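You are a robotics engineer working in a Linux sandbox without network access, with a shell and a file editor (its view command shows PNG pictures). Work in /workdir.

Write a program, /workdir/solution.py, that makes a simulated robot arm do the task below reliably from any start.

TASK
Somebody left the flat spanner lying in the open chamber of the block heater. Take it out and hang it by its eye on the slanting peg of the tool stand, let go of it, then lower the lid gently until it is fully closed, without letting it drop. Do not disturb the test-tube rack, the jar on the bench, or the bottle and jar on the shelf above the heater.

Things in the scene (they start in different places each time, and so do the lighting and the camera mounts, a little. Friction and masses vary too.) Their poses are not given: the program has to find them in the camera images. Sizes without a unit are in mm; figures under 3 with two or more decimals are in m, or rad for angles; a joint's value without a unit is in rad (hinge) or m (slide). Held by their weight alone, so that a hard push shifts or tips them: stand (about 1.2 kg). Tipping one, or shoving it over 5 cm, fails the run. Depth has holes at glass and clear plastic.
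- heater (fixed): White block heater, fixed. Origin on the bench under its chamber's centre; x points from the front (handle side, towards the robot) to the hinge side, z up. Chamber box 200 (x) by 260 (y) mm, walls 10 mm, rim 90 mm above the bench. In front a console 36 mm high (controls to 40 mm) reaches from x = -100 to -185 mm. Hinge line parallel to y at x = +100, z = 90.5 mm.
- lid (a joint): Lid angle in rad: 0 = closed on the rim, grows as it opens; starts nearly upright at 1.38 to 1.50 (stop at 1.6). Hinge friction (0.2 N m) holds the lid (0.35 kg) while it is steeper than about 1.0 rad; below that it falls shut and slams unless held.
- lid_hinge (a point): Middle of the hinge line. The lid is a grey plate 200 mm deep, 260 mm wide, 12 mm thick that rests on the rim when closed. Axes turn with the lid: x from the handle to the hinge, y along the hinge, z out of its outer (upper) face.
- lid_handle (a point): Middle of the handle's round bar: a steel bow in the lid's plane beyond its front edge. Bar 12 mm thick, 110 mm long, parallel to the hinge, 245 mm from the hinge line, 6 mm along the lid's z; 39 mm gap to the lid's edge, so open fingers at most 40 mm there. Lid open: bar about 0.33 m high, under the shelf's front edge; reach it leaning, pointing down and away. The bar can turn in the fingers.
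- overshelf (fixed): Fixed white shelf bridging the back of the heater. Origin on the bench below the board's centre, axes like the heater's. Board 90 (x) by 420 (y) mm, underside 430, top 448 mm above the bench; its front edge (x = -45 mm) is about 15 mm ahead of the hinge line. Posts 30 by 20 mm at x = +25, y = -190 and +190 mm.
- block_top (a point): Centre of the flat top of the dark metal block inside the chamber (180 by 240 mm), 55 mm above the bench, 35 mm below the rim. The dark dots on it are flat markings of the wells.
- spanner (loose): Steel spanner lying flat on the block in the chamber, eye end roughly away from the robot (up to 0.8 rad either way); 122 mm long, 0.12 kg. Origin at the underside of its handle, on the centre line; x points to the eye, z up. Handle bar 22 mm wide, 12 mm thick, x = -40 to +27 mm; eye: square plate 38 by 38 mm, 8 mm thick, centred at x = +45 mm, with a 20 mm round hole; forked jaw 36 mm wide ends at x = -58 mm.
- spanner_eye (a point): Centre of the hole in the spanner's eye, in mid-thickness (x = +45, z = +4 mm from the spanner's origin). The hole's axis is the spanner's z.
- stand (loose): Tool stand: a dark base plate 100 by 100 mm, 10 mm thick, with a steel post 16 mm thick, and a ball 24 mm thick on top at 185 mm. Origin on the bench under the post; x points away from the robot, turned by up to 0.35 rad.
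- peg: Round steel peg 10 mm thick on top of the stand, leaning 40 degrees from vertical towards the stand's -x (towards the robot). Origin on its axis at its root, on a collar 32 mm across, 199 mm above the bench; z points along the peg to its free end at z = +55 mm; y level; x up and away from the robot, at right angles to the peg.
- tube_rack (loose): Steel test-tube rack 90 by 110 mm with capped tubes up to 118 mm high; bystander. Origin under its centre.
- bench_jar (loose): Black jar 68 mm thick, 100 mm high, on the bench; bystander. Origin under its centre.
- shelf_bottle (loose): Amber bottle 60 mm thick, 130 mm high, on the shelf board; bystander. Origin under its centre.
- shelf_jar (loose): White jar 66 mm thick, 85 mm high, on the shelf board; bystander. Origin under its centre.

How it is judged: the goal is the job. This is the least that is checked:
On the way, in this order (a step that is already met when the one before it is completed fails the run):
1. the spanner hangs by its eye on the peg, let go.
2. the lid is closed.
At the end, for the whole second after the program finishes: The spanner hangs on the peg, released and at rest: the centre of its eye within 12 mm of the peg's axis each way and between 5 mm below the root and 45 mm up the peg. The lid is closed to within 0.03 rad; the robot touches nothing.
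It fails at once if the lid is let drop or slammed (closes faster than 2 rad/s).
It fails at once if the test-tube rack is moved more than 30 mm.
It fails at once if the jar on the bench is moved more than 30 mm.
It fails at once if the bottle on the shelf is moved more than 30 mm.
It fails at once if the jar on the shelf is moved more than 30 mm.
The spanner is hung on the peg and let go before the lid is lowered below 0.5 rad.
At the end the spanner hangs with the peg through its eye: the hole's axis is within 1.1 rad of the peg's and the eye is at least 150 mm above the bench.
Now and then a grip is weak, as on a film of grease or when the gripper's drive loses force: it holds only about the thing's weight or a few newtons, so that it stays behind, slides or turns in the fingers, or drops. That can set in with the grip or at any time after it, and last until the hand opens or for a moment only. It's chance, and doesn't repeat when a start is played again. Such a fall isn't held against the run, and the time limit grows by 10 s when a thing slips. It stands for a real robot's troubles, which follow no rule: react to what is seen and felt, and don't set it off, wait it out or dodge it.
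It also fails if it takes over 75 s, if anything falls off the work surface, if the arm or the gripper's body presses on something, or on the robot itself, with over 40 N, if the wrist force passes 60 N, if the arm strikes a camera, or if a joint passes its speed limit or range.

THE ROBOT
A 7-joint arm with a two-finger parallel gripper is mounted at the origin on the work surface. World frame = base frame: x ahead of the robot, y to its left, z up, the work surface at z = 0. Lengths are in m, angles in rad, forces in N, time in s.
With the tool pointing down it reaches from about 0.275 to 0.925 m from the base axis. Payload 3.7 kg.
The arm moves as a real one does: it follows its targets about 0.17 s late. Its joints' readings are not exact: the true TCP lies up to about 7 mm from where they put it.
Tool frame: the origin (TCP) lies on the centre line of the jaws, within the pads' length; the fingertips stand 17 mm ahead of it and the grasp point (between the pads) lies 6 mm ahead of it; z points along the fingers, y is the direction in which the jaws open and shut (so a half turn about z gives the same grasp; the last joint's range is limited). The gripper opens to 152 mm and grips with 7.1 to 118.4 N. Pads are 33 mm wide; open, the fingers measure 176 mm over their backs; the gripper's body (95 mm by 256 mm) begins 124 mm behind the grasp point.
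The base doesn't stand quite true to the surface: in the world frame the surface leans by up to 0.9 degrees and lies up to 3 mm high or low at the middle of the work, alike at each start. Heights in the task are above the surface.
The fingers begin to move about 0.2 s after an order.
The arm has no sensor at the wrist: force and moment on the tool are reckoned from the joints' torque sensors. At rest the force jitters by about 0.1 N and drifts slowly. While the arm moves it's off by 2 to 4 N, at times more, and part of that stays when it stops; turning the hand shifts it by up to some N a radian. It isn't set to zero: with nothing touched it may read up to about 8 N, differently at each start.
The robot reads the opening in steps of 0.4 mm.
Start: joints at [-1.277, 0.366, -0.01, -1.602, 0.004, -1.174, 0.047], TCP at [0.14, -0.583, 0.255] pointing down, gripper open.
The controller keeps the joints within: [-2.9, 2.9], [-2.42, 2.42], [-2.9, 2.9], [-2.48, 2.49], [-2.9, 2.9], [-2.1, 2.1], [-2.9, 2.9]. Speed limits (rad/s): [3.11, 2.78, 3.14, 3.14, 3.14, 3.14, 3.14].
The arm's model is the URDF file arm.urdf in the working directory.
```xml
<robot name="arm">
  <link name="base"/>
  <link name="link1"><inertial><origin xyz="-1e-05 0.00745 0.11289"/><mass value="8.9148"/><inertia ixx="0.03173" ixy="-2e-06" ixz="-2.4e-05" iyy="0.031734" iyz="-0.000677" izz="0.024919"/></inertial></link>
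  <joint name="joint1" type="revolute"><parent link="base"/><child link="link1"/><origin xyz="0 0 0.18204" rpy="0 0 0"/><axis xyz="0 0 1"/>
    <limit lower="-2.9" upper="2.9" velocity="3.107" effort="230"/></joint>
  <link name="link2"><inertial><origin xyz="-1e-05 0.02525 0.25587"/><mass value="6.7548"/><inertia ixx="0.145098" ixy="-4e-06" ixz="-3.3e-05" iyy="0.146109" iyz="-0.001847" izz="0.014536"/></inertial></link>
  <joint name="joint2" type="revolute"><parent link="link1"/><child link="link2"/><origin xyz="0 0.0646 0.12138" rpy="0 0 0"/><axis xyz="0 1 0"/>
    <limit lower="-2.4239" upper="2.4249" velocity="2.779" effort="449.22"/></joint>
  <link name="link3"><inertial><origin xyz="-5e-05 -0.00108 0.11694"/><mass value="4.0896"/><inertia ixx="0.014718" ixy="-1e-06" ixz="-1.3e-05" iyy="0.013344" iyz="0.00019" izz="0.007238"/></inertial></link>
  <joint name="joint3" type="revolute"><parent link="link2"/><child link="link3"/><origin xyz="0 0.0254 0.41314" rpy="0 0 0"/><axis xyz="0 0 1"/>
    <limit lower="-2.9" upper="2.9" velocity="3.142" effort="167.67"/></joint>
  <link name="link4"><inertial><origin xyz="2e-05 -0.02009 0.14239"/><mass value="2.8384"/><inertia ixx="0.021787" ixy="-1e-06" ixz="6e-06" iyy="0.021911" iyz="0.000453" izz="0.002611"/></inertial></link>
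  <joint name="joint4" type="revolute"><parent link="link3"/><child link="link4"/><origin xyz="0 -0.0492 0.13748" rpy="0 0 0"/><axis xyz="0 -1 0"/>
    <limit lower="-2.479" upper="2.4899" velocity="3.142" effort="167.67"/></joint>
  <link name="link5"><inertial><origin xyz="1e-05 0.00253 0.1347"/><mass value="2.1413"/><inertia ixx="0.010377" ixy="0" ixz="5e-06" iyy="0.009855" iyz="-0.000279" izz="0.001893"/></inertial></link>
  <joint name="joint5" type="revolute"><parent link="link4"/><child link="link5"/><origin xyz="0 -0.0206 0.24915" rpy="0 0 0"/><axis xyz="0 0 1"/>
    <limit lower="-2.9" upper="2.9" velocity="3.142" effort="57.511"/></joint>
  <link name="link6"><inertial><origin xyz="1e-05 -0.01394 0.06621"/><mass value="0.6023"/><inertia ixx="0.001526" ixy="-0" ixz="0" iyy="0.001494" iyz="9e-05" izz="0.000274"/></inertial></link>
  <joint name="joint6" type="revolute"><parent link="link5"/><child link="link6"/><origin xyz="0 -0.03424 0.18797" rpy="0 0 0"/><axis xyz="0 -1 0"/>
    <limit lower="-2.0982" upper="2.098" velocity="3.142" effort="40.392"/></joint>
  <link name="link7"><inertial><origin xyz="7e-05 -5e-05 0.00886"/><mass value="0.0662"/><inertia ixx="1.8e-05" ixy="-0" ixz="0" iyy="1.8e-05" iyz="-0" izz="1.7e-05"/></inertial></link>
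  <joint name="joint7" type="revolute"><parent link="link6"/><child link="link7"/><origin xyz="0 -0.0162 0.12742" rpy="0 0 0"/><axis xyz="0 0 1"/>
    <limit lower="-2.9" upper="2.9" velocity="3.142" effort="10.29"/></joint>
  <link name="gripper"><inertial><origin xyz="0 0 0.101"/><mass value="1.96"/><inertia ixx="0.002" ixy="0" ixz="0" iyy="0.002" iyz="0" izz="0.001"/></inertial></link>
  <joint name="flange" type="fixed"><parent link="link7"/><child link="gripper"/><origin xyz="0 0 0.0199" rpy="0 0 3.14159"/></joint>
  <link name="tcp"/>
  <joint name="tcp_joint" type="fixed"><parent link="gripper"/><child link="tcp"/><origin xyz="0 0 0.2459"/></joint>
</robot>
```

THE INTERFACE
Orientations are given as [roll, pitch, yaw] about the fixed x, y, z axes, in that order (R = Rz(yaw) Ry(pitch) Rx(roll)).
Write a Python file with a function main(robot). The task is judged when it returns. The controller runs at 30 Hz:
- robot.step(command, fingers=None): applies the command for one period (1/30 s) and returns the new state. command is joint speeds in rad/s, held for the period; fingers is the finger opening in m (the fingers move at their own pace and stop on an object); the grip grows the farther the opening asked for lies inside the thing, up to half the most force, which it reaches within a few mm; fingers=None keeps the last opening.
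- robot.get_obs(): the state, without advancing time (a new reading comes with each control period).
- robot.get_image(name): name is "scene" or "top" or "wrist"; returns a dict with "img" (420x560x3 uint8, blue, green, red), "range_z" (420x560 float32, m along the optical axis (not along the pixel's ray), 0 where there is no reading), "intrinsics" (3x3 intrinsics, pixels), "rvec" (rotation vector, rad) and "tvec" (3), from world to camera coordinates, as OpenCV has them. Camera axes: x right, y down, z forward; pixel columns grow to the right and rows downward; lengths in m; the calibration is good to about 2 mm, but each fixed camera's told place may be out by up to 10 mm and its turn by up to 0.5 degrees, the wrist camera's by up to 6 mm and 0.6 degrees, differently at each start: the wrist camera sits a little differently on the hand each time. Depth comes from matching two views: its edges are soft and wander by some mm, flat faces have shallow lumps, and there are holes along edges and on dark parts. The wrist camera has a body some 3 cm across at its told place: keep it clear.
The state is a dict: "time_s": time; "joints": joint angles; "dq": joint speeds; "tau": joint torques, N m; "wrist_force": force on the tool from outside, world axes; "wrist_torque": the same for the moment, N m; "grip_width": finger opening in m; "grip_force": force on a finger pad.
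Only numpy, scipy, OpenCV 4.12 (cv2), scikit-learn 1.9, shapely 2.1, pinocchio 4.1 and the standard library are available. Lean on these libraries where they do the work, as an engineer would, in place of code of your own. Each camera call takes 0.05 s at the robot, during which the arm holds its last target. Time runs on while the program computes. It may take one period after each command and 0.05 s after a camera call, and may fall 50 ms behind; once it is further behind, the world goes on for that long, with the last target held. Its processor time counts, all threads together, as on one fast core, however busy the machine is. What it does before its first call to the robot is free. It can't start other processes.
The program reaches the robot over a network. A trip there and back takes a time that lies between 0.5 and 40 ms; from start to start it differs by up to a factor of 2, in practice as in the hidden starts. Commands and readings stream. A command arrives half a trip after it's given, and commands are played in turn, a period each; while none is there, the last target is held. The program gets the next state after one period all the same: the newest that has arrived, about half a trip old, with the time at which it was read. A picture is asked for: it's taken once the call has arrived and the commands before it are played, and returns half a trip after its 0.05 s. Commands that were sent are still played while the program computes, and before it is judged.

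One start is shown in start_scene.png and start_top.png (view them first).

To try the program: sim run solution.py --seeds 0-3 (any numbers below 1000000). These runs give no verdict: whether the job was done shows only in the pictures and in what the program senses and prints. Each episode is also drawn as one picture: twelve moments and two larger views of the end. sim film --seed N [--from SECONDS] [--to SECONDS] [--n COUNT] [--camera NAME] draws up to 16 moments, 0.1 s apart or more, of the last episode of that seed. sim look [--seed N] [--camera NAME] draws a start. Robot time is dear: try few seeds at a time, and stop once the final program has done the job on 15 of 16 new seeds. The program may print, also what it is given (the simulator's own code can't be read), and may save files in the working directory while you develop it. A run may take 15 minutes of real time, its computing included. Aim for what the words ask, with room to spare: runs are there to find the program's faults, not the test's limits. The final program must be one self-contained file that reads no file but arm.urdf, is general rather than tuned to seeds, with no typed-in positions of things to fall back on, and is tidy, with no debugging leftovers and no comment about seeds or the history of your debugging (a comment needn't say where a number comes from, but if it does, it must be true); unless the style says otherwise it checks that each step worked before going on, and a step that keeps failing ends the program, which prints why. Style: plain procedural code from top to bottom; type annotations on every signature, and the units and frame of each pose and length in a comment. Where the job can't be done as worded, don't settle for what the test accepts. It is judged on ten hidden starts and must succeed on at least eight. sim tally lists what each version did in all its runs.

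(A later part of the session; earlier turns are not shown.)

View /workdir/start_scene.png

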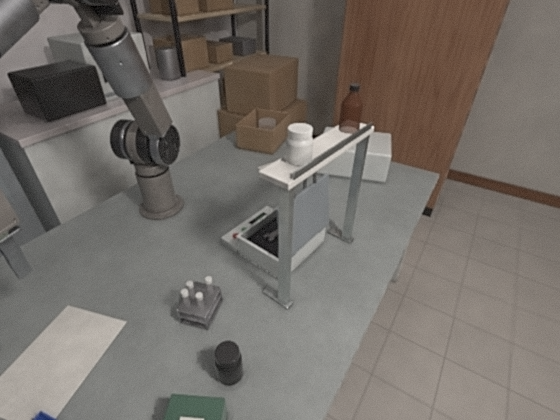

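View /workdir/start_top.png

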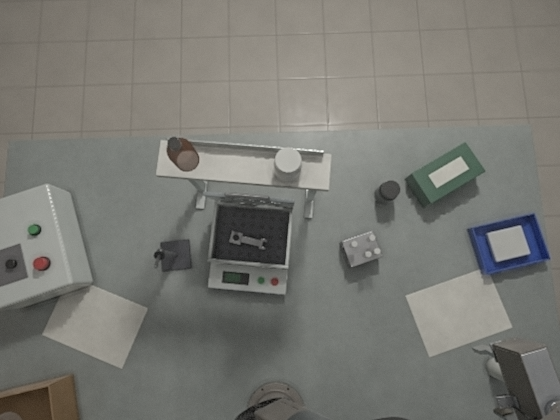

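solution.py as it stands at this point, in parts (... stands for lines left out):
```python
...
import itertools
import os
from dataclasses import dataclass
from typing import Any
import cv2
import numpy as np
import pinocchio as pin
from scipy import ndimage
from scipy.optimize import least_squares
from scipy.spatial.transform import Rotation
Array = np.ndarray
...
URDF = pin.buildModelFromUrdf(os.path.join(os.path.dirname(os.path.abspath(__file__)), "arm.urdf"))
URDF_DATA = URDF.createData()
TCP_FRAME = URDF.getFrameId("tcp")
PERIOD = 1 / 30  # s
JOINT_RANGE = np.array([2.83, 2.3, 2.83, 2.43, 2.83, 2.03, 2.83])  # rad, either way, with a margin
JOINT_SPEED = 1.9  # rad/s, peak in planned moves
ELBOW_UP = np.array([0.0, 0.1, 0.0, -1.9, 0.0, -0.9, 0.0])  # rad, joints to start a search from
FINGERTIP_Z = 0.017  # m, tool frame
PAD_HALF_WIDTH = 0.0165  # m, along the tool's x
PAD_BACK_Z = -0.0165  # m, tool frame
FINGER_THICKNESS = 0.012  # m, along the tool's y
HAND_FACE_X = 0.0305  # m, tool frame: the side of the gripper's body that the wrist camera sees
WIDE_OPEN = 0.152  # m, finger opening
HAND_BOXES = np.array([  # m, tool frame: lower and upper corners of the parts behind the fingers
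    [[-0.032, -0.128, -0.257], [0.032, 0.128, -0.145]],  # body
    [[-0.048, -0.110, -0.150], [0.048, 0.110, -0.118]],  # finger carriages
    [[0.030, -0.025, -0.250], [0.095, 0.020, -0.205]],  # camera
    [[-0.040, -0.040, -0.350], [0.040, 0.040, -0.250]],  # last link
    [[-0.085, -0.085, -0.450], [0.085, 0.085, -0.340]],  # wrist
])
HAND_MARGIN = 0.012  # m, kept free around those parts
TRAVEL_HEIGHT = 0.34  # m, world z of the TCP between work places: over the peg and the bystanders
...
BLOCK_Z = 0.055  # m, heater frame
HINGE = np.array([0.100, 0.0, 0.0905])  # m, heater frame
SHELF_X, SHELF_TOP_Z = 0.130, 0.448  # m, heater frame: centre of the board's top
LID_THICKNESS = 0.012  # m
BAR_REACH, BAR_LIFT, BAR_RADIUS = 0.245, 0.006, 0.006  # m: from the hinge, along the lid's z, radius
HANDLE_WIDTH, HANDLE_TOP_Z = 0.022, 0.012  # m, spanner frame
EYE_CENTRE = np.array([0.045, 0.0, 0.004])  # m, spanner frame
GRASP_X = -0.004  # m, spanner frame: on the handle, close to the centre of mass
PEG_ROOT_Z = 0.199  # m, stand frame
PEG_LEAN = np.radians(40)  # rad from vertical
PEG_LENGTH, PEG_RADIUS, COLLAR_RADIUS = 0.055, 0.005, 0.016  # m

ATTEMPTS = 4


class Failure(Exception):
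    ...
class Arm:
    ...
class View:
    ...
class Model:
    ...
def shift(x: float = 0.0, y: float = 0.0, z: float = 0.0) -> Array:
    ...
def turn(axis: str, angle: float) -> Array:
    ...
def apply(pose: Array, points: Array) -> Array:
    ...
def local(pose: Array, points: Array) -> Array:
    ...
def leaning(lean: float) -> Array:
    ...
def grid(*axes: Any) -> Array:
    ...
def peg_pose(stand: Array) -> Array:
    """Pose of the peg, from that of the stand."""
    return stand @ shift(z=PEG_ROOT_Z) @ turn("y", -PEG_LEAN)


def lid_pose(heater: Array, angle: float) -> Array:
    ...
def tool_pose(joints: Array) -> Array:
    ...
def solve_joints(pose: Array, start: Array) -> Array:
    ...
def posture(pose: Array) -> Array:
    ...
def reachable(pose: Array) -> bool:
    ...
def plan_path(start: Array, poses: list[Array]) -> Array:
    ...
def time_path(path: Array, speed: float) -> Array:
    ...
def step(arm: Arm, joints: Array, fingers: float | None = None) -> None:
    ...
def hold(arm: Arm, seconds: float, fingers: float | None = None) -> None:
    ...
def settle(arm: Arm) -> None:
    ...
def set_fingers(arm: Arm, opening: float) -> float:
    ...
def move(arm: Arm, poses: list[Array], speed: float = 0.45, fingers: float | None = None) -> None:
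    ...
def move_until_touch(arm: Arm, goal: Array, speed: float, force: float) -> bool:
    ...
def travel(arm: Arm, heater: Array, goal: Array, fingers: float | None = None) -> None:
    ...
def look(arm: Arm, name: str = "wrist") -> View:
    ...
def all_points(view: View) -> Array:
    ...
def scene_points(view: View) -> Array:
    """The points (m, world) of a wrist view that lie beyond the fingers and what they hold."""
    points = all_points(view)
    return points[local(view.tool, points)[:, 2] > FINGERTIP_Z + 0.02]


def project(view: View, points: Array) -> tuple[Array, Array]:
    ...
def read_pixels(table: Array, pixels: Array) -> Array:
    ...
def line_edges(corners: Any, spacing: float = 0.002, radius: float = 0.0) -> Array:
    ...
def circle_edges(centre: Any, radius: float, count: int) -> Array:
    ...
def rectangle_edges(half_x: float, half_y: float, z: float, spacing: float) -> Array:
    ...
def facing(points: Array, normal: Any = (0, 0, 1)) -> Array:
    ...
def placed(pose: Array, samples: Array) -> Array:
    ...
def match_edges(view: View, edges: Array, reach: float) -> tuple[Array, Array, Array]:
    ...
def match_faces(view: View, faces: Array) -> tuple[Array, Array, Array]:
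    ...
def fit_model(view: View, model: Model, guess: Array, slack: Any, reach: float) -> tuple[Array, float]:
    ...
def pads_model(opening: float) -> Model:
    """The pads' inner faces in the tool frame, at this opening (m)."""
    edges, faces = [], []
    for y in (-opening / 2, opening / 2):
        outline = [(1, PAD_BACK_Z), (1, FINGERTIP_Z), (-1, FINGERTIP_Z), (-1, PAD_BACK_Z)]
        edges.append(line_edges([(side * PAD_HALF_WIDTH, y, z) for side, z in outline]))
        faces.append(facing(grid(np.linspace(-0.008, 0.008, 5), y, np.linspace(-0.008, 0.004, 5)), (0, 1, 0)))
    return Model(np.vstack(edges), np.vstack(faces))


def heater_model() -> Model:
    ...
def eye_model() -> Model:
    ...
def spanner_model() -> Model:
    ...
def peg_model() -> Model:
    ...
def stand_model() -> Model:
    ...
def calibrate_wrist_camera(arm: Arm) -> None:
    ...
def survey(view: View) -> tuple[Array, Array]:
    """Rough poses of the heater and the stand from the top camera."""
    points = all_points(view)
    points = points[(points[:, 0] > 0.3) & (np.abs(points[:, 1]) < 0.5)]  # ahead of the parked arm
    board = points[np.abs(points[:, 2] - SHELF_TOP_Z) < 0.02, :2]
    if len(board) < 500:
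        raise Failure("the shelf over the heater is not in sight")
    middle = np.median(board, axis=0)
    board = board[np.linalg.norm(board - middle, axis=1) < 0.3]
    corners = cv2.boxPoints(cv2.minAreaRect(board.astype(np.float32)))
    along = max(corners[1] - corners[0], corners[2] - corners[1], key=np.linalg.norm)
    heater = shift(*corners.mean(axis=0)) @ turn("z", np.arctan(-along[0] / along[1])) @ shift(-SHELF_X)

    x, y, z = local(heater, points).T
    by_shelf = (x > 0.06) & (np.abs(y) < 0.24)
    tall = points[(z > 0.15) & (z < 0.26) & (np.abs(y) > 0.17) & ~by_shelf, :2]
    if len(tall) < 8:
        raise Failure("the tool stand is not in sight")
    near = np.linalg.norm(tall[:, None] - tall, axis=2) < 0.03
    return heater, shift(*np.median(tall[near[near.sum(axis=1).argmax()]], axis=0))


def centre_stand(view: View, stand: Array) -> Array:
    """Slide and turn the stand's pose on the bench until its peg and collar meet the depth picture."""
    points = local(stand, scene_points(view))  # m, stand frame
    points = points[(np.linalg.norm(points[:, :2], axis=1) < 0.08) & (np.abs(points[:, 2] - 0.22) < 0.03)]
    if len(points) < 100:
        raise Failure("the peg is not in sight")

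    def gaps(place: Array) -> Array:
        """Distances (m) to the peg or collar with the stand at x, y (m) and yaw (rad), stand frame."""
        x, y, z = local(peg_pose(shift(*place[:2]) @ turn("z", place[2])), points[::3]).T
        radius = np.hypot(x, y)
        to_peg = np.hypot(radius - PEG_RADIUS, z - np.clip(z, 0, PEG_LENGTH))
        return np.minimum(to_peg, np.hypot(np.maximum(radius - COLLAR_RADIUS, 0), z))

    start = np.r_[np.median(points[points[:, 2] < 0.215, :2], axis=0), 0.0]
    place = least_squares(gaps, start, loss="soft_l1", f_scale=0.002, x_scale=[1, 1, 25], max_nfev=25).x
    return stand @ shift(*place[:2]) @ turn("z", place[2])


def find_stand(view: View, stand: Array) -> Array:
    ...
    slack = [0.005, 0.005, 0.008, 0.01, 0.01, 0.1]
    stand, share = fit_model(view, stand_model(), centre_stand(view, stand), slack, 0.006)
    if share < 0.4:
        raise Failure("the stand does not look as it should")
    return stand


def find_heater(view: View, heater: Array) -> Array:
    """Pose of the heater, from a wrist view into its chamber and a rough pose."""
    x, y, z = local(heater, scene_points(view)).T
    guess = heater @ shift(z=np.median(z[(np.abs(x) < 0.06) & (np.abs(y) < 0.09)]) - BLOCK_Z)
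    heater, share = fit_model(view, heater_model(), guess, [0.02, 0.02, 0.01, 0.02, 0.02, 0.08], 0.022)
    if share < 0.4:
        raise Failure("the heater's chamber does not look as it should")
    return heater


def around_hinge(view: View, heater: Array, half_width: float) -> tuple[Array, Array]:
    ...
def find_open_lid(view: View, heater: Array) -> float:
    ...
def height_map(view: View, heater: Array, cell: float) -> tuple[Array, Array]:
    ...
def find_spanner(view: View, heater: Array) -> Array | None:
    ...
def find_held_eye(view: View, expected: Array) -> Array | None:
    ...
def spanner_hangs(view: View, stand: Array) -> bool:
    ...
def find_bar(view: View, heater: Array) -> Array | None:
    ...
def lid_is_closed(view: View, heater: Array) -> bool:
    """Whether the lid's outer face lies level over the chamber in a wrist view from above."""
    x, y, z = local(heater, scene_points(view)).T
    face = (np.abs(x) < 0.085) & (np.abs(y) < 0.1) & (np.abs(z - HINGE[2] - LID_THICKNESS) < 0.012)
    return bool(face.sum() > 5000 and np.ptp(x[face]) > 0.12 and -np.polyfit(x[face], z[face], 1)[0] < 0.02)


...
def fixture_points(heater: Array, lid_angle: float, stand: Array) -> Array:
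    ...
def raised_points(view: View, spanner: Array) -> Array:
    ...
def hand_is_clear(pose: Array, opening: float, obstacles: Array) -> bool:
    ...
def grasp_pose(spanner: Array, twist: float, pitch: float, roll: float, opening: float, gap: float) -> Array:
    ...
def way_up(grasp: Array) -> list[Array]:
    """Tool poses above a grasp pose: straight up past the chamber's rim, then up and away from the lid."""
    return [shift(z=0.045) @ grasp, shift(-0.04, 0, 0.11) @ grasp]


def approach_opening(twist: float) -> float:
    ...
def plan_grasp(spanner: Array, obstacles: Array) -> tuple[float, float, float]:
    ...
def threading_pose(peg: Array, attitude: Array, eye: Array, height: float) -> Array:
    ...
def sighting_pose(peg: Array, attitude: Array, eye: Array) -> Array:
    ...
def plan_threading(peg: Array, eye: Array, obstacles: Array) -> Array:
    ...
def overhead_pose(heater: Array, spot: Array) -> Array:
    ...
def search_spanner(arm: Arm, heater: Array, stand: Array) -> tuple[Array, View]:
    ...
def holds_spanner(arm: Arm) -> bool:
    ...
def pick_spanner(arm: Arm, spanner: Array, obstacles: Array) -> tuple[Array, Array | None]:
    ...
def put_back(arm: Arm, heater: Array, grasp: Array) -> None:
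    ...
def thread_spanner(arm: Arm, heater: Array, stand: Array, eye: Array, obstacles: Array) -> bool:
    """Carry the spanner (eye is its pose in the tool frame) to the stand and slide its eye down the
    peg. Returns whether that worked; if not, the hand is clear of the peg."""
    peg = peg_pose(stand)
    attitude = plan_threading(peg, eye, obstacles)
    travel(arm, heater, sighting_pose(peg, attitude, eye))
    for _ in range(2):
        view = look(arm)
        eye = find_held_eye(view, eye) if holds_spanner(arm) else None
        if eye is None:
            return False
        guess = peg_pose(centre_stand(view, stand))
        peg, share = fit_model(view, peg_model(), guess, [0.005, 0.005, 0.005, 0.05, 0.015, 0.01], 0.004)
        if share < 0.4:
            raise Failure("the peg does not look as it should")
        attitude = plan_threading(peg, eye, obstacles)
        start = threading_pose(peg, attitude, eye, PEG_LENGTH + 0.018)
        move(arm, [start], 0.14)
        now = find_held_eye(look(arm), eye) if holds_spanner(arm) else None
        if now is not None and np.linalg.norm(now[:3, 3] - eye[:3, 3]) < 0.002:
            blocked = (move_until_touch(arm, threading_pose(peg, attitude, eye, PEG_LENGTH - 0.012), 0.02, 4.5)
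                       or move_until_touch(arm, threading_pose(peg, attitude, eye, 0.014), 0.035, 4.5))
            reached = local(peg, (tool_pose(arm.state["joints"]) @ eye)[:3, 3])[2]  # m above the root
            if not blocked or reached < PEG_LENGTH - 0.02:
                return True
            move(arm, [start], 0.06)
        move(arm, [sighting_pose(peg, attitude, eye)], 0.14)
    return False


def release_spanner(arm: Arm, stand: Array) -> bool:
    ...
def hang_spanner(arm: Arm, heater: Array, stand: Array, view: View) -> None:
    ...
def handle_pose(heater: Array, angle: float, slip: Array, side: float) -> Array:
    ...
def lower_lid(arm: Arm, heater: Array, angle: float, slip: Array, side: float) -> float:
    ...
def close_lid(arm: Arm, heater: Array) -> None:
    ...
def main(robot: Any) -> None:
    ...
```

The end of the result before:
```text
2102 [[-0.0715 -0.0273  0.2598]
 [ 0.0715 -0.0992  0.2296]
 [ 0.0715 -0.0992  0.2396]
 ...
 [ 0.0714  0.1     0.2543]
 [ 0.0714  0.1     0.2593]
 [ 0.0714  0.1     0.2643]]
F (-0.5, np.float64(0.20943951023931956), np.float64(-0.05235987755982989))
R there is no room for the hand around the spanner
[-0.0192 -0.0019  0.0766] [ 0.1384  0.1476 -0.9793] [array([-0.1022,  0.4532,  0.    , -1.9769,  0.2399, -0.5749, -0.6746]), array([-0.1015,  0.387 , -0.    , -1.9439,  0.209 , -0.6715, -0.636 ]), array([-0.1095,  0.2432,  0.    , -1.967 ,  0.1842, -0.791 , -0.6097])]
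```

```bash
cd /workdir; python3 - <<'E'
s=open('solution.py').read()
def rep(a,b):
    global s
    assert s.count(a)==1,a
    s=s.replace(a,b)
rep('''    points = all_points(view)
    return points[local(view.tool, points)[:, 2] > FINGERTIP_Z + 0.02]
''','''    hand = local(view.tool, view.points)[..., 2] < FINGERTIP_Z + 0.02
    fringed = cv2.dilate(hand.astype(np.uint8), np.ones((15, 15), np.uint8))  # depth smears along its edges
    return view.points[np.isfinite(view.depth) & (fringed == 0)]
''')
rep("PAD_BACK_Z = -0.0165  # m, tool frame\n","PAD_FACE_HALF_WIDTH, PAD_BACK_Z = 0.015, -0.028  # m, tool frame: the pad's face as the camera sees it\n")
rep("[(side * PAD_HALF_WIDTH, y, z) for","[(side * PAD_FACE_HALF_WIDTH, y, z) for")
rep("tall = points[(z > 0.15) & (z < 0.26) & (np.abs(y) > 0.17) & ~by_shelf, :2]","tall = points[(z > 0.15) & (z < 0.26) & (x < 0.15) & (np.abs(y) > 0.17) & ~by_shelf, :2]")
rep('''    x, y, z = local(heater, scene_points(view)).T
    guess = heater @ shift(z=np.median(z[(np.abs(x) < 0.06) & (np.abs(y) < 0.09)]) - BLOCK_Z)
    heater, share = fit_model(view, heater_model(), guess, [0.02, 0.02, 0.01, 0.02, 0.02, 0.08], 0.022)
''','''    points = local(heater, scene_points(view))  # m, heater frame
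    x, y, z = points.T
    level = np.median(z[(np.abs(x) < 0.06) & (np.abs(y) < 0.09)])
    block = points[(np.abs(z - level) < 0.005) & (np.abs(x) < 0.13) & (np.abs(y) < 0.16), :2]
    guess = heater @ shift(*np.percentile(block, [2, 98], axis=0).mean(axis=0), level - BLOCK_Z)
    heater, share = fit_model(view, heater_model(), guess, [0.02, 0.02, 0.01, 0.02, 0.02, 0.08], 0.016)
''')
open('solution.py','w').write(s)
E
python3 off.py
```

View /workdir/m2.png

```text
   fit 0.8 [-0.1817 -0.0823 -1.8195] [ 0. -0. -0.] 0.009
0 [ 3.2439 -0.8438  1.8195] [ 0.619  -0.0235] -0.18995031714439392 [ 0.484  -0.2943]
   fit 0.78 [-0.7912  0.1436 -2.5562] [ 0. -0. -0.] 0.009
1 [0.0802 0.4039 2.5562] [ 0.5767 -0.0461] 0.04556376114487649 [0.5264 0.2982]
   fit 0.66 [-0.7815  0.2918  3.1883] [ 0.  0. -0.] 0.009
2 [-1.0959  0.0202 -3.1883] [0.6072 0.0056] -0.17475834488868713 [0.514  0.3294]
   fit 0.79 [-0.8485  0.0373 -1.1539] [ 0. -0. -0.] 0.009
3 [2.8749 4.2945 1.1539] [0.5872 0.0927] 0.1716437190771103 [ 0.4975 -0.3067]
   fit 0.79 [-0.4495 -0.3683  0.8187] [-0. -0.  0.] 0.009
4 [ 4.6898 -0.9719 -0.8187] [ 0.6005 -0.0176] -0.174832284450531 [0.4934 0.3421]
   fit 0.66 [-0.1739 -0.0428  1.4057] [-0. -0.  0.] 0.008
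5 [-3.9952 -1.1467 -1.4057] [0.6042 0.0523] -0.08710175007581712 [ 0.5107 -0.3349]
   fit 0.79 [-0.9634  0.0014 -4.2053] [ 0. -0. -0.] 0.01
6 [ 0.8854 -1.467   4.2053] [ 0.6018 -0.0178] -0.04541799798607826 [0.4539 0.297 ]
   fit 0.71 [-0.4815  0.1192 -1.3868] [-0. -0.  0.] 0.009
7 [0.2081 1.8885 1.3868] [0.5982 0.0785] -0.10383814573287964 [ 0.4894 -0.3245]
   fit 0.81 [-0.149  -0.0931 -1.7124] [ 0. -0. -0.] 0.01
   fit 0.72 [4.0121 0.0155 1.1369] [-0.0023 -0.0149 -0.0059] 0.013
stand [[ 0.9969 -0.0773 -0.015   0.4779]
 [ 0.0773  0.997   0.0011 -0.3012]
 [ 0.0149 -0.0023  0.9999  0.0011]]
   fit 0.87 [-1.1768 -1.0959  0.5068] [-0.0454  0.0014  0.    ] 0.009
[[ 0.9969 -0.0786  0.0005 -0.0004]
 [ 0.0786  0.9967 -0.0206 -0.0005]
 [ 0.0011  0.0206  0.9998 -0.0001]]
   fit 0.87 [-2.4621  0.1574 -1.6169] [-0.0059  0.0017  0.0005] 0.011
heater [[ 0.9821  0.1883  0.0028  0.5945]
 [-0.1883  0.9821  0.0055 -0.0393]
 [-0.0017 -0.0059  1.     -0.0026]] 1.386272297883623
   fit 1.0 [-1.1241 -0.0008 -1.711 ] [ 0.0002  0.0073 -0.0263] 0.011
   fit 0.71 [ 0.1218 -0.2618 -0.8969] [-0.0003  0.0214 -0.0146] 0.011
   fit 1.0 [ 0.8388  1.2919 -1.352 ] [ 0.     -0.0004  0.1307] 0.01
   fit 1.0 [ 1.2463  0.896  -1.4692] [ 0.0009  0.0007 -0.1817] 0.011
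0.24211549758911133 [[ 0.4773 -0.8787  0.0036 -0.0149]
 [ 0.8787  0.4773  0.0063  0.0042]
 [-0.0073  0.0001  1.      0.0546]]
(-0.5, np.float64(0.20943951023931956), np.float64(-0.10471975511965978)) 0.06489253044128418
   fit 1.0 [-1.2404  0.8651 -1.2378] [-0.0009 -0.0087 -0.0227] 0.012
   fit 0.76 [-3.4264 -0.1796 -0.7811] [-0.0084 -0.0054 -0.0327] 0.011
   fit 1.0 [-1.3741  0.6668 -1.2492] [ 0.0019 -0.0062  0.1329] 0.01
   fit 0.77 [-3.3119 -0.7005 -0.8212] [-0.0048 -0.0077  0.1228] 0.011
[[ 0.4741 -0.8805 -0.0048 -0.0143]
 [ 0.8804  0.4741 -0.0073  0.0033]
 [ 0.0087 -0.0008  1.      0.0549]]
[-0.0377 -0.0004  0.2426] 0.24549936410038964 1.392123686298213
   fit 0.79 [-0.867   0.0238 -1.1824] [ 0. -0. -0.] 0.011
   fit 0.74 [3.6422 0.0217 2.3549] [-0.003  -0.0106 -0.0111] 0.013
stand [[ 0.9477 -0.3189 -0.0111  0.5015]
 [ 0.3189  0.9478 -0.0006 -0.3266]
 [ 0.0107 -0.003   0.9999  0.0024]]
   fit 0.78 [-0.2005  0.9327  0.5347] [ 0.0058  0.0072 -0.    ] 0.01
[[ 0.9999  0.0083  0.0072 -0.0001]
 [-0.0083  1.      0.001   0.0001]
 [-0.0072 -0.0011  1.      0.0004]]
   fit 0.86 [-2.9163 -0.8812 -0.1236] [-0.0107  0.0071  0.0109] 0.011
heater [[ 0.9834 -0.1816  0.0051  0.5899]
 [ 0.1815  0.9833  0.0118  0.0678]
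 [-0.0071 -0.0106  0.9999 -0.003 ]] 1.4688125218324077
   fit 1.0 [-2.3603  1.041  -0.7172] [0.0001 0.0002 0.032 ] 0.013
   fit 0.66 [ 1.0162 -0.9077 -0.8822] [-0.0015  0.0046  0.0166] 0.012
   fit 1.0 [-0.7422 -0.5832 -0.4872] [-0.0017 -0.0011 -0.1248] 0.013
   fit 0.64 [-2.7099 -0.4259 -1.1952] [-0.0024  0.0155 -0.1324] 0.011
0.25547218322753906 [[ 0.6842 -0.7293  0.0002 -0.0237]
 [ 0.7293  0.6842  0.0001 -0.0098]
 [-0.0002  0.0001  1.      0.055 ]]
(-0.25, np.float64(0.06981317007977318), np.float64(0.0)) 0.04062485694885254
   fit 0.93 [-2.0471  0.6833 -1.2125] [-0.0006 -0.0129  0.0252] 0.012
   fit 0.65 [-2.4563  2.5428 -1.0705] [-0.0024  0.0073 -0.1335] 0.01
   fit 0.73 [-1.3818 -0.4824 -1.262 ] [-0.0048 -0.0071  0.015 ] 0.011
   fit 0.57 [ 0.6385 -2.9468 -1.3812] [ 0.0005 -0.0045 -0.0918] 0.01
[[ 0.689  -0.7247 -0.0094 -0.0234]
 [ 0.7246  0.6891 -0.0089 -0.0097]
 [ 0.0129 -0.0007  0.9999  0.0549]]
[-0.0175 -0.0003  0.2444] 0.24505512771589444 1.4749310900262427
```

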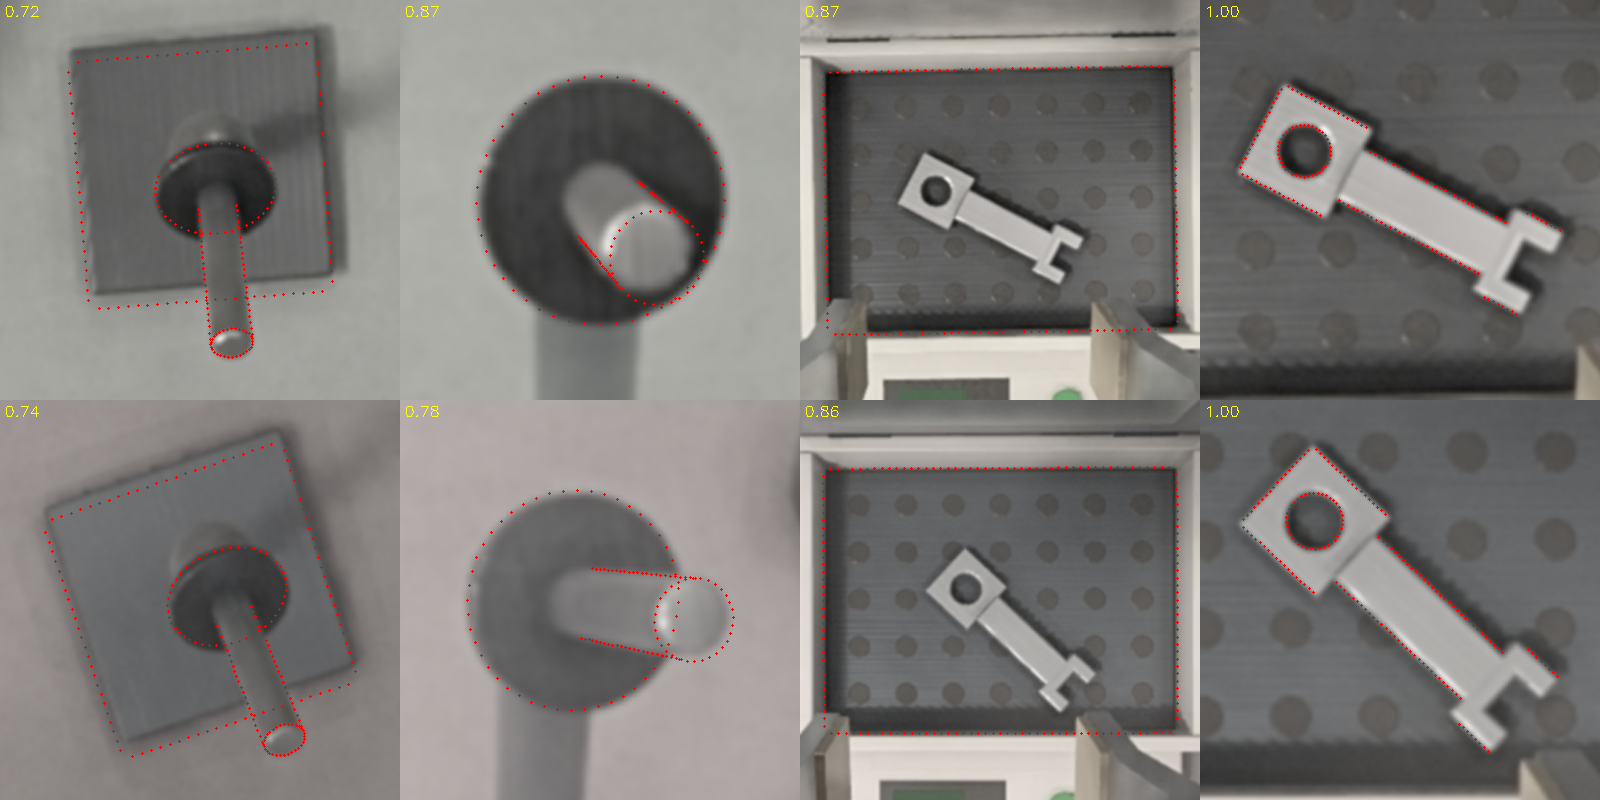

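```bash
cd /workdir; cat > ed.py <<'E'
s=open('/workdir/solution.py').read()
def rep(a,b):
    global s
    assert s.count(a)==1,(s.count(a),a)
    s=s.replace(a,b)
def save(): open('/workdir/solution.py','w').write(s)
E
python3 - <<'E'
from ed import *
rep("PEG_ROOT_Z = 0.199  # m, stand frame","PEG_ROOT = np.array([-0.0117, 0.0, 0.199])  # m, stand frame: up the peg's axis from the ball's centre")
rep("shift(z=PEG_ROOT_Z)","shift(*PEG_ROOT)")
rep("start = np.r_[np.median(points[points[:, 2] < 0.215, :2], axis=0), 0.0]","start = np.r_[np.median(points[points[:, 2] < 0.215, :2], axis=0) - PEG_ROOT[:2], 0.0]")
rep('''        guess = peg_pose(centre_stand(view, stand))
        peg, share = fit_model(view, peg_model(), guess, [0.005, 0.005, 0.005, 0.05, 0.015, 0.01], 0.004)
        if share < 0.4:
            raise Failure("the peg does not look as it should")
''','''        peg = find_peg(view, stand)
''')
rep('''def find_heater(''','''def find_peg(view: View, stand: Array) -> Array:
    """Pose of the peg, from a close wrist view along it and the stand's pose as it was found before."""
    slack = [0.005, 0.005, 0.005, 0.006, 0.006, 0.006]
    peg, share = fit_model(view, peg_model(), peg_pose(stand), slack, 0.007)
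    if share < 0.6:  # the stand may have been nudged
        slack[3] = 0.05
        moved = fit_model(view, peg_model(), peg_pose(centre_stand(view, stand)), slack, 0.004)
        peg, share = max((peg, share), moved, key=lambda fit: fit[1])
    if share < 0.4:
        raise Failure("the peg does not look as it should")
    return peg


def find_heater(''')
rep("[shift(z=0.045) @ grasp, shift(-0.04, 0, 0.11) @ grasp]","[shift(-0.005, 0, 0.04) @ grasp, shift(-0.04, 0, 0.11) @ grasp]")
rep("straight up past the chamber's rim","steeply up past the chamber's rim")
save()
E
cat > sweep.py <<'E'
import numpy as np,solution as S,itertools
np.set_printoptions(precision=2,suppress=True,linewidth=170)
st=S.shift(.5,.3)
for th,sx in ((1.38,-.01),(1.38,-.025),(1.44,-.015),(1.5,-.015)):
  for psi in (-.8,0,.4,.7,1.0,1.2,1.4):
    h=S.shift(.59,0)@S.turn('z',0);sp=h@S.shift(sx,0,.055)@S.turn('z',psi)
    try:p=S.plan_grasp(sp,S.fixture_points(h,th,st));print(th,sx,psi,p[0],np.degrees(p[1:]))
    except S.Failure as e:print(th,sx,psi,e)
h=S.shift(.59,0)
for pitch in (4,12,20):
  eye=np.linalg.inv(S.grasp_pose(np.eye(4),0,np.radians(pitch),0,.022,.002))@S.shift(*S.EYE_CENTRE)
  for x,y,yaw in itertools.product((.45,.52),(-.27,.33),(-.35,0,.35)):
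    st=S.shift(x,y)@S.turn('z',yaw);F=S.fixture_points(h,1.38,st);F=F[np.linalg.norm(F[:,:2]-st[:2,3],axis=1)>.06]
    try:
        a=S.plan_threading(S.peg_pose(st),eye,F);print(pitch,x,y,yaw,np.degrees([np.arctan2(a[0,2],a[2,2]),np.arctan2(a[1,0],a[1,1])]),S.posture(S.threading_pose(S.peg_pose(st),a,eye,.014)))
    except S.Failure as e:print(pitch,x,y,yaw,e)
for x,y,yaw in itertools.product((.57,.62),(-.08,.09),(-.2,.2)):
  h=S.shift(x,y)@S.turn('z',yaw)
  for side in (1,-1):
    q=S.posture(h @ S.shift(-0.04, 0, 0.37) @ S.leaning(0.65) @ S.turn("z", -side * np.pi / 2));g=S.handle_pose(h,1.5,np.zeros(3),side)
    Q=list(S.plan_path(q,[g@S.shift(z=-.05),g]));n=len(Q)
    for a in np.arange(1.5,-.05,-.014):Q.append(S.solve_joints(S.handle_pose(h,a,np.zeros(3),side),Q[-1]))
    Q=np.array(Q);print(x,y,yaw,side,Q.min(0),Q.max(0),abs(np.diff(Q[n:],axis=0)).max()*30)
E
python3 sweep.py
```

```text
1.38 -0.01 -0.8 0.25 [12.  3.]
1.38 -0.01 0 0 [12.  0.]
1.38 -0.01 0.4 0 [12.  0.]
1.38 -0.01 0.7 -0.25 [12.  0.]
1.38 -0.01 1.0 -0.5 [12.  0.]
1.38 -0.01 1.2 -0.5 [16. -6.]
1.38 -0.01 1.4 -0.5 [25. -6.]
1.38 -0.025 -0.8 0.25 [8. 0.]
1.38 -0.025 0 0 [8. 0.]
1.38 -0.025 0.4 0 [8. 0.]
1.38 -0.025 0.7 -0.25 [8. 0.]
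1.38 -0.025 1.0 -0.5 [8. 0.]
1.38 -0.025 1.2 -0.5 [12.  0.]
1.38 -0.025 1.4 -0.5 [12. -9.]
1.44 -0.015 -0.8 0.25 [8. 0.]
1.44 -0.015 0 0 [8. 0.]
1.44 -0.015 0.4 0 [8. 0.]
1.44 -0.015 0.7 -0.25 [ 4. -3.]
1.44 -0.015 1.0 -0.5 [ 4. -3.]
1.44 -0.015 1.2 -0.5 [12.  0.]
1.44 -0.015 1.4 -0.5 [12. -9.]
1.5 -0.015 -0.8 0.25 [4. 0.]
1.5 -0.015 0 0 [4. 0.]
1.5 -0.015 0.4 0 [4. 0.]
1.5 -0.015 0.7 0 [8. 0.]
1.5 -0.015 1.0 -0.5 [4. 0.]
1.5 -0.015 1.2 -0.5 [8. 0.]
1.5 -0.015 1.4 -0.5 [12. -3.]
4 0.45 -0.27 -0.35 [ 8. 30.] [-0.87 -0.05 -0.   -2.39  0.91 -0.41 -1.83]
4 0.45 -0.27 0 [0. 0.] [-1.2   0.12  0.   -2.38  1.22 -0.76 -2.19]
4 0.45 -0.27 0.35 [0. 0.] [-1.23  0.29  0.   -2.15  0.97 -1.   -2.26]
4 0.45 0.33 -0.35 [0. 0.] [ 1.31  0.36  0.   -2.21 -1.01 -0.96  2.43]
4 0.45 0.33 0 [  8. -15.] [ 1.18  0.17  0.   -2.36 -1.07 -0.68  2.33]
4 0.45 0.33 0.35 [ 16. -15.] [ 0.96  0.02  0.   -2.38 -0.73 -0.44  1.5 ]
4 0.52 -0.27 -0.35 [ 4. 15.] [-0.72  0.04 -0.   -2.37  1.29 -0.26 -1.83]
4 0.52 -0.27 0 [0. 0.] [-1.01  0.17  0.   -2.31  1.31 -0.66 -2.11]
4 0.52 -0.27 0.35 [0. 0.] [-1.08  0.32  0.   -2.08  1.03 -0.93 -2.17]
4 0.52 0.33 -0.35 [0. 0.] [ 1.16  0.39 -0.   -2.16 -1.09 -0.9   2.36]
4 0.52 0.33 0 [4. 0.] [ 1.01  0.21  0.   -2.39 -1.38 -0.59  2.22]
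4 0.52 0.33 0.35 [12.  0.] [ 0.76  0.08  0.   -2.4  -0.99 -0.26  1.33]
12 0.45 -0.27 -0.35 [12. 30.] [-1.02 -0.02 -0.   -2.39  1.08 -0.56 -2.11]
12 0.45 -0.27 0 [ 0. 15.] [-1.36  0.25  0.   -2.37  1.3  -0.94 -2.69]
12 0.45 -0.27 0.35 [0. 0.] [-1.34  0.37  0.   -2.17  1.07 -1.1  -2.46]
12 0.45 0.33 -0.35 [0. 0.] [ 1.38  0.44 -0.   -2.24 -1.11 -1.05  2.61]
12 0.45 0.33 0 [  8. -30.] [ 1.29  0.26  0.   -2.32 -1.13 -0.84  2.75]
12 0.45 0.33 0.35 [ 16. -45.] [ 1.13  0.1  -0.   -2.36 -0.99 -0.61  2.41]
12 0.52 -0.27 -0.35 [ 8. 30.] [-0.91  0.07  0.   -2.36  1.37 -0.47 -2.31]
12 0.52 -0.27 0 [0. 0.] [-1.16  0.24  0.   -2.39  1.53 -0.81 -2.47]
12 0.52 -0.27 0.35 [0. 0.] [-1.19  0.39  0.   -2.12  1.16 -1.03 -2.38]
12 0.52 0.33 -0.35 [0. 0.] [ 1.23  0.46  0.   -2.2  -1.22 -1.    2.56]
12 0.52 0.33 0 [  4. -15.] [ 1.12  0.3  -0.   -2.39 -1.5  -0.76  2.72]
12 0.52 0.33 0.35 [ 12. -45.] [ 0.97  0.16 -0.   -2.36 -1.27 -0.51  2.55]
20 0.45 -0.27 -0.35 [12. 45.] [-1.23  0.1   0.   -2.33  1.15 -0.8  -2.61]
20 0.45 -0.27 0 [ 4. 15.] [-1.43  0.31  0.   -2.36  1.3  -1.03 -2.77]
20 0.45 -0.27 0.35 [0. 0.] [-1.43  0.47  0.   -2.18  1.14 -1.2  -2.63]
20 0.45 0.33 -0.35 [0. 0.] [ 1.44  0.53 -0.   -2.25 -1.17 -1.16  2.76]
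20 0.45 0.33 0 [ 12. -15.] [ 1.34  0.27  0.   -2.4  -1.26 -0.88  2.68]
20 0.45 0.33 0.35 [ 16. -45.] [ 1.24  0.16 -0.   -2.38 -1.16 -0.74  2.69]
20 0.52 -0.27 -0.35 [12. 30.] [-1.03  0.1   0.   -2.37  1.43 -0.62 -2.46]
20 0.52 -0.27 0 [ 4. 15.] [-1.24  0.33  0.   -2.32  1.43 -0.95 -2.72]
20 0.52 -0.27 0.35 [0. 0.] [-1.28  0.49  0.   -2.14  1.25 -1.15 -2.57]
20 0.52 0.33 -0.35 [0. 0.] [ 1.29  0.54 -0.   -2.22 -1.3  -1.11  2.72]
20 0.52 0.33 0 [  8. -15.] [ 1.18  0.34 -0.   -2.39 -1.5  -0.86  2.78]
20 0.52 0.33 0.35 [ 16. -45.] [ 1.06  0.21 -0.   -2.33 -1.26 -0.65  2.61]
0.57 -0.08 -0.2 1 [-0.32 -0.2  -0.01 -2.4  -3.08 -0.54 -1.18] [ 0.02  0.21  0.02 -2.17 -0.25  0.43  1.41] 5.694664849696696
0.57 -0.08 -0.2 -1 [-0.24 -0.2  -0.01 -2.39 -1.9  -0.54 -4.43] [ 0.02  0.21  0.02 -2.17 -0.11 -0.    2.64] 7.5793409871018
Traceback (most recent call last):
  File "/workdir/sweep.py", line 21, in <module>
    Q=list(S.plan_path(q,[g@S.shift(z=-.05),g]));n=len(Q)
           ~~~~~~~~~~~^^^^^^^^^^^^^^^^^^^^^^^^^
  File "/workdir/solution.py", line 191, in plan_path
    raise Failure("a move would take a joint out of its range")
solution.Failure: a move would take a joint out of its range
```

```bash
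cd /workdir; cat > sweep2.py <<'E'
import numpy as np,solution as S,itertools
np.set_printoptions(precision=2,suppress=True,linewidth=170)
def hp(h,a,side,cam,sk,l0,l1):
    bar=S.apply(S.lid_pose(np.eye(4),a),np.array([-.245,0,.006]))
    return h@S.shift(*bar)@S.leaning(l0+l1*a)@S.turn('x',side*sk)@S.turn('z',cam*side*np.pi/2)
for sk,l0,l1 in ((.3,.22,.42),(.4,.3,.38),(.45,.35,.35)):
 for cam in (1,-1):
  A=[];cl=[];v=0;fe=0
  for x,y,yaw in itertools.product((.565,.63),(-.08,0,.09),(-.22,0,.22)):
    h=S.shift(x,y)@S.turn('z',yaw);side=1. if S.local(h,np.zeros(3))[1]<0 else -1.
    g=hp(h,1.5,side,cam,sk,l0,l1);Q=[S.posture(g@S.shift(z=-.09))]
    F=S.fixture_points(h,1.5,S.shift(5,5));F=F[S.local(h,F)[:,2]>.35];cl.append(S.hand_is_clear(g,.038,F))
    for z in np.arange(-.09,0,.004):Q.append(S.solve_joints(g@S.shift(z=z),Q[-1]))
    for a in np.arange(1.5,-.05,-.014):Q.append(S.solve_joints(hp(h,a,side,cam,sk,l0,l1),Q[-1]))
    Q=np.array(Q);v=max(v,abs(np.diff(Q,axis=0)).max()*30);A.append(Q)
  A=np.vstack(A);print(sk,l0,cam,A.min(0),A.max(0),round(v,2),all(cl))
E
python3 sweep2.py
```

```text
0.3 0.22 1 [-0.5  -0.2  -0.08 -2.52 -3.8  -0.65 -0.85] [ 0.54  0.34  0.07 -1.95  1.14  0.35  1.81] 18.0 True
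0.3 0.22 -1 [-0.5  -0.2  -0.08 -2.52 -3.8  -0.65 -2.8 ] [ 0.54  0.34  0.07 -1.95  1.14  0.35  4.89] 18.0 True
0.4 0.3 1 [-0.64 -0.18 -0.   -2.64 -2.27 -0.81 -0.56] [ 0.65  0.37  0.   -1.93  1.32 -0.22  1.14] 1.15 False
0.4 0.3 -1 [-0.64 -0.18 -0.   -2.64 -2.27 -0.81 -3.35] [ 0.65  0.37  0.   -1.93  1.32 -0.22  3.67] 1.15 False
0.45 0.35 1 [-0.69 -0.16 -0.   -2.68 -2.13 -0.88 -0.27] [ 0.69  0.39  0.   -1.92  1.44 -0.31  0.81] 0.82 False
0.45 0.35 -1 [-0.69 -0.16 -0.   -2.68 -2.13 -0.88 -3.33] [ 0.69  0.39  0.   -1.92  1.44 -0.31  3.58] 0.82 False
```

```bash
cd /workdir; sed -i 's/in ((.3,.22,.42),(.4,.3,.38),(.45,.35,.35))/in ((.4,.1,.5),(.45,.1,.52),(.45,.05,.57),(.5,.1,.55),(.45,.15,.5),(.55,.1,.55))/; s/for cam in (1,-1)/for cam in (1,)/; s/np.zeros(3))\[1\]<0 /np.zeros(3))[1]<-.03 /' sweep2.py; python3 sweep2.py; sed -i 's/\[1\]<-.03 /[1]<.03 /' sweep2.py;  python3 sweep2.py
```

```text
0.4 0.1 1 [-0.62 -0.17 -0.   -2.47 -2.12 -0.81 -0.93] [ 0.65  0.43  0.   -1.92  1.25 -0.23  1.29] 1.44 False
0.45 0.1 1 [-0.69 -0.16 -0.   -2.49 -2.16 -0.88 -0.76] [ 0.69  0.45  0.   -1.93  1.44 -0.32  1.1 ] 1.03 False
0.45 0.05 1 [-0.71 -0.16 -0.   -2.46 -2.28 -0.88 -0.87] [ 0.69  0.47  0.   -1.94  1.54 -0.31  1.14] 1.14 False
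0.5 0.1 1 [-0.76 -0.13 -0.   -2.51 -2.22 -0.96 -0.65] [ 0.74  0.47  0.   -1.94  1.61 -0.4   0.95] 0.83 False
0.45 0.15 1 [-0.7  -0.16 -0.   -2.54 -2.26 -0.88 -0.66] [ 0.69  0.43  0.   -1.94  1.52 -0.31  1.04] 0.96 False
0.55 0.1 1 [-0.79 -0.1  -0.   -2.52 -2.1  -1.03 -0.55] [ 0.77  0.5   0.   -1.92  1.6  -0.49  0.85] 0.7 False
0.4 0.1 1 [-0.62 -0.17 -0.   -2.47 -2.12 -0.9  -0.93] [ 0.65  0.43  0.   -1.89  1.25 -0.23  1.29] 1.44 False
0.45 0.1 1 [-0.69 -0.16 -0.   -2.49 -2.16 -0.97 -0.76] [ 0.69  0.45  0.   -1.89  1.44 -0.32  1.1 ] 1.03 False
0.45 0.05 1 [-0.71 -0.16 -0.   -2.46 -2.28 -0.97 -0.87] [ 0.69  0.47  0.   -1.91  1.54 -0.31  1.14] 1.14 False
0.5 0.1 1 [-0.76 -0.13 -0.   -2.51 -2.22 -1.04 -0.65] [ 0.74  0.47  0.   -1.9   1.61 -0.4   0.95] 0.83 False
0.45 0.15 1 [-0.7  -0.16 -0.   -2.54 -2.26 -0.97 -0.66] [ 0.69  0.43  0.   -1.91  1.52 -0.31  1.04] 0.96 False
0.55 0.1 1 [-0.79 -0.1  -0.   -2.52 -2.1  -1.11 -0.55] [ 0.77  0.5   0.   -1.88  1.6  -0.49  0.85] 0.7 False
```

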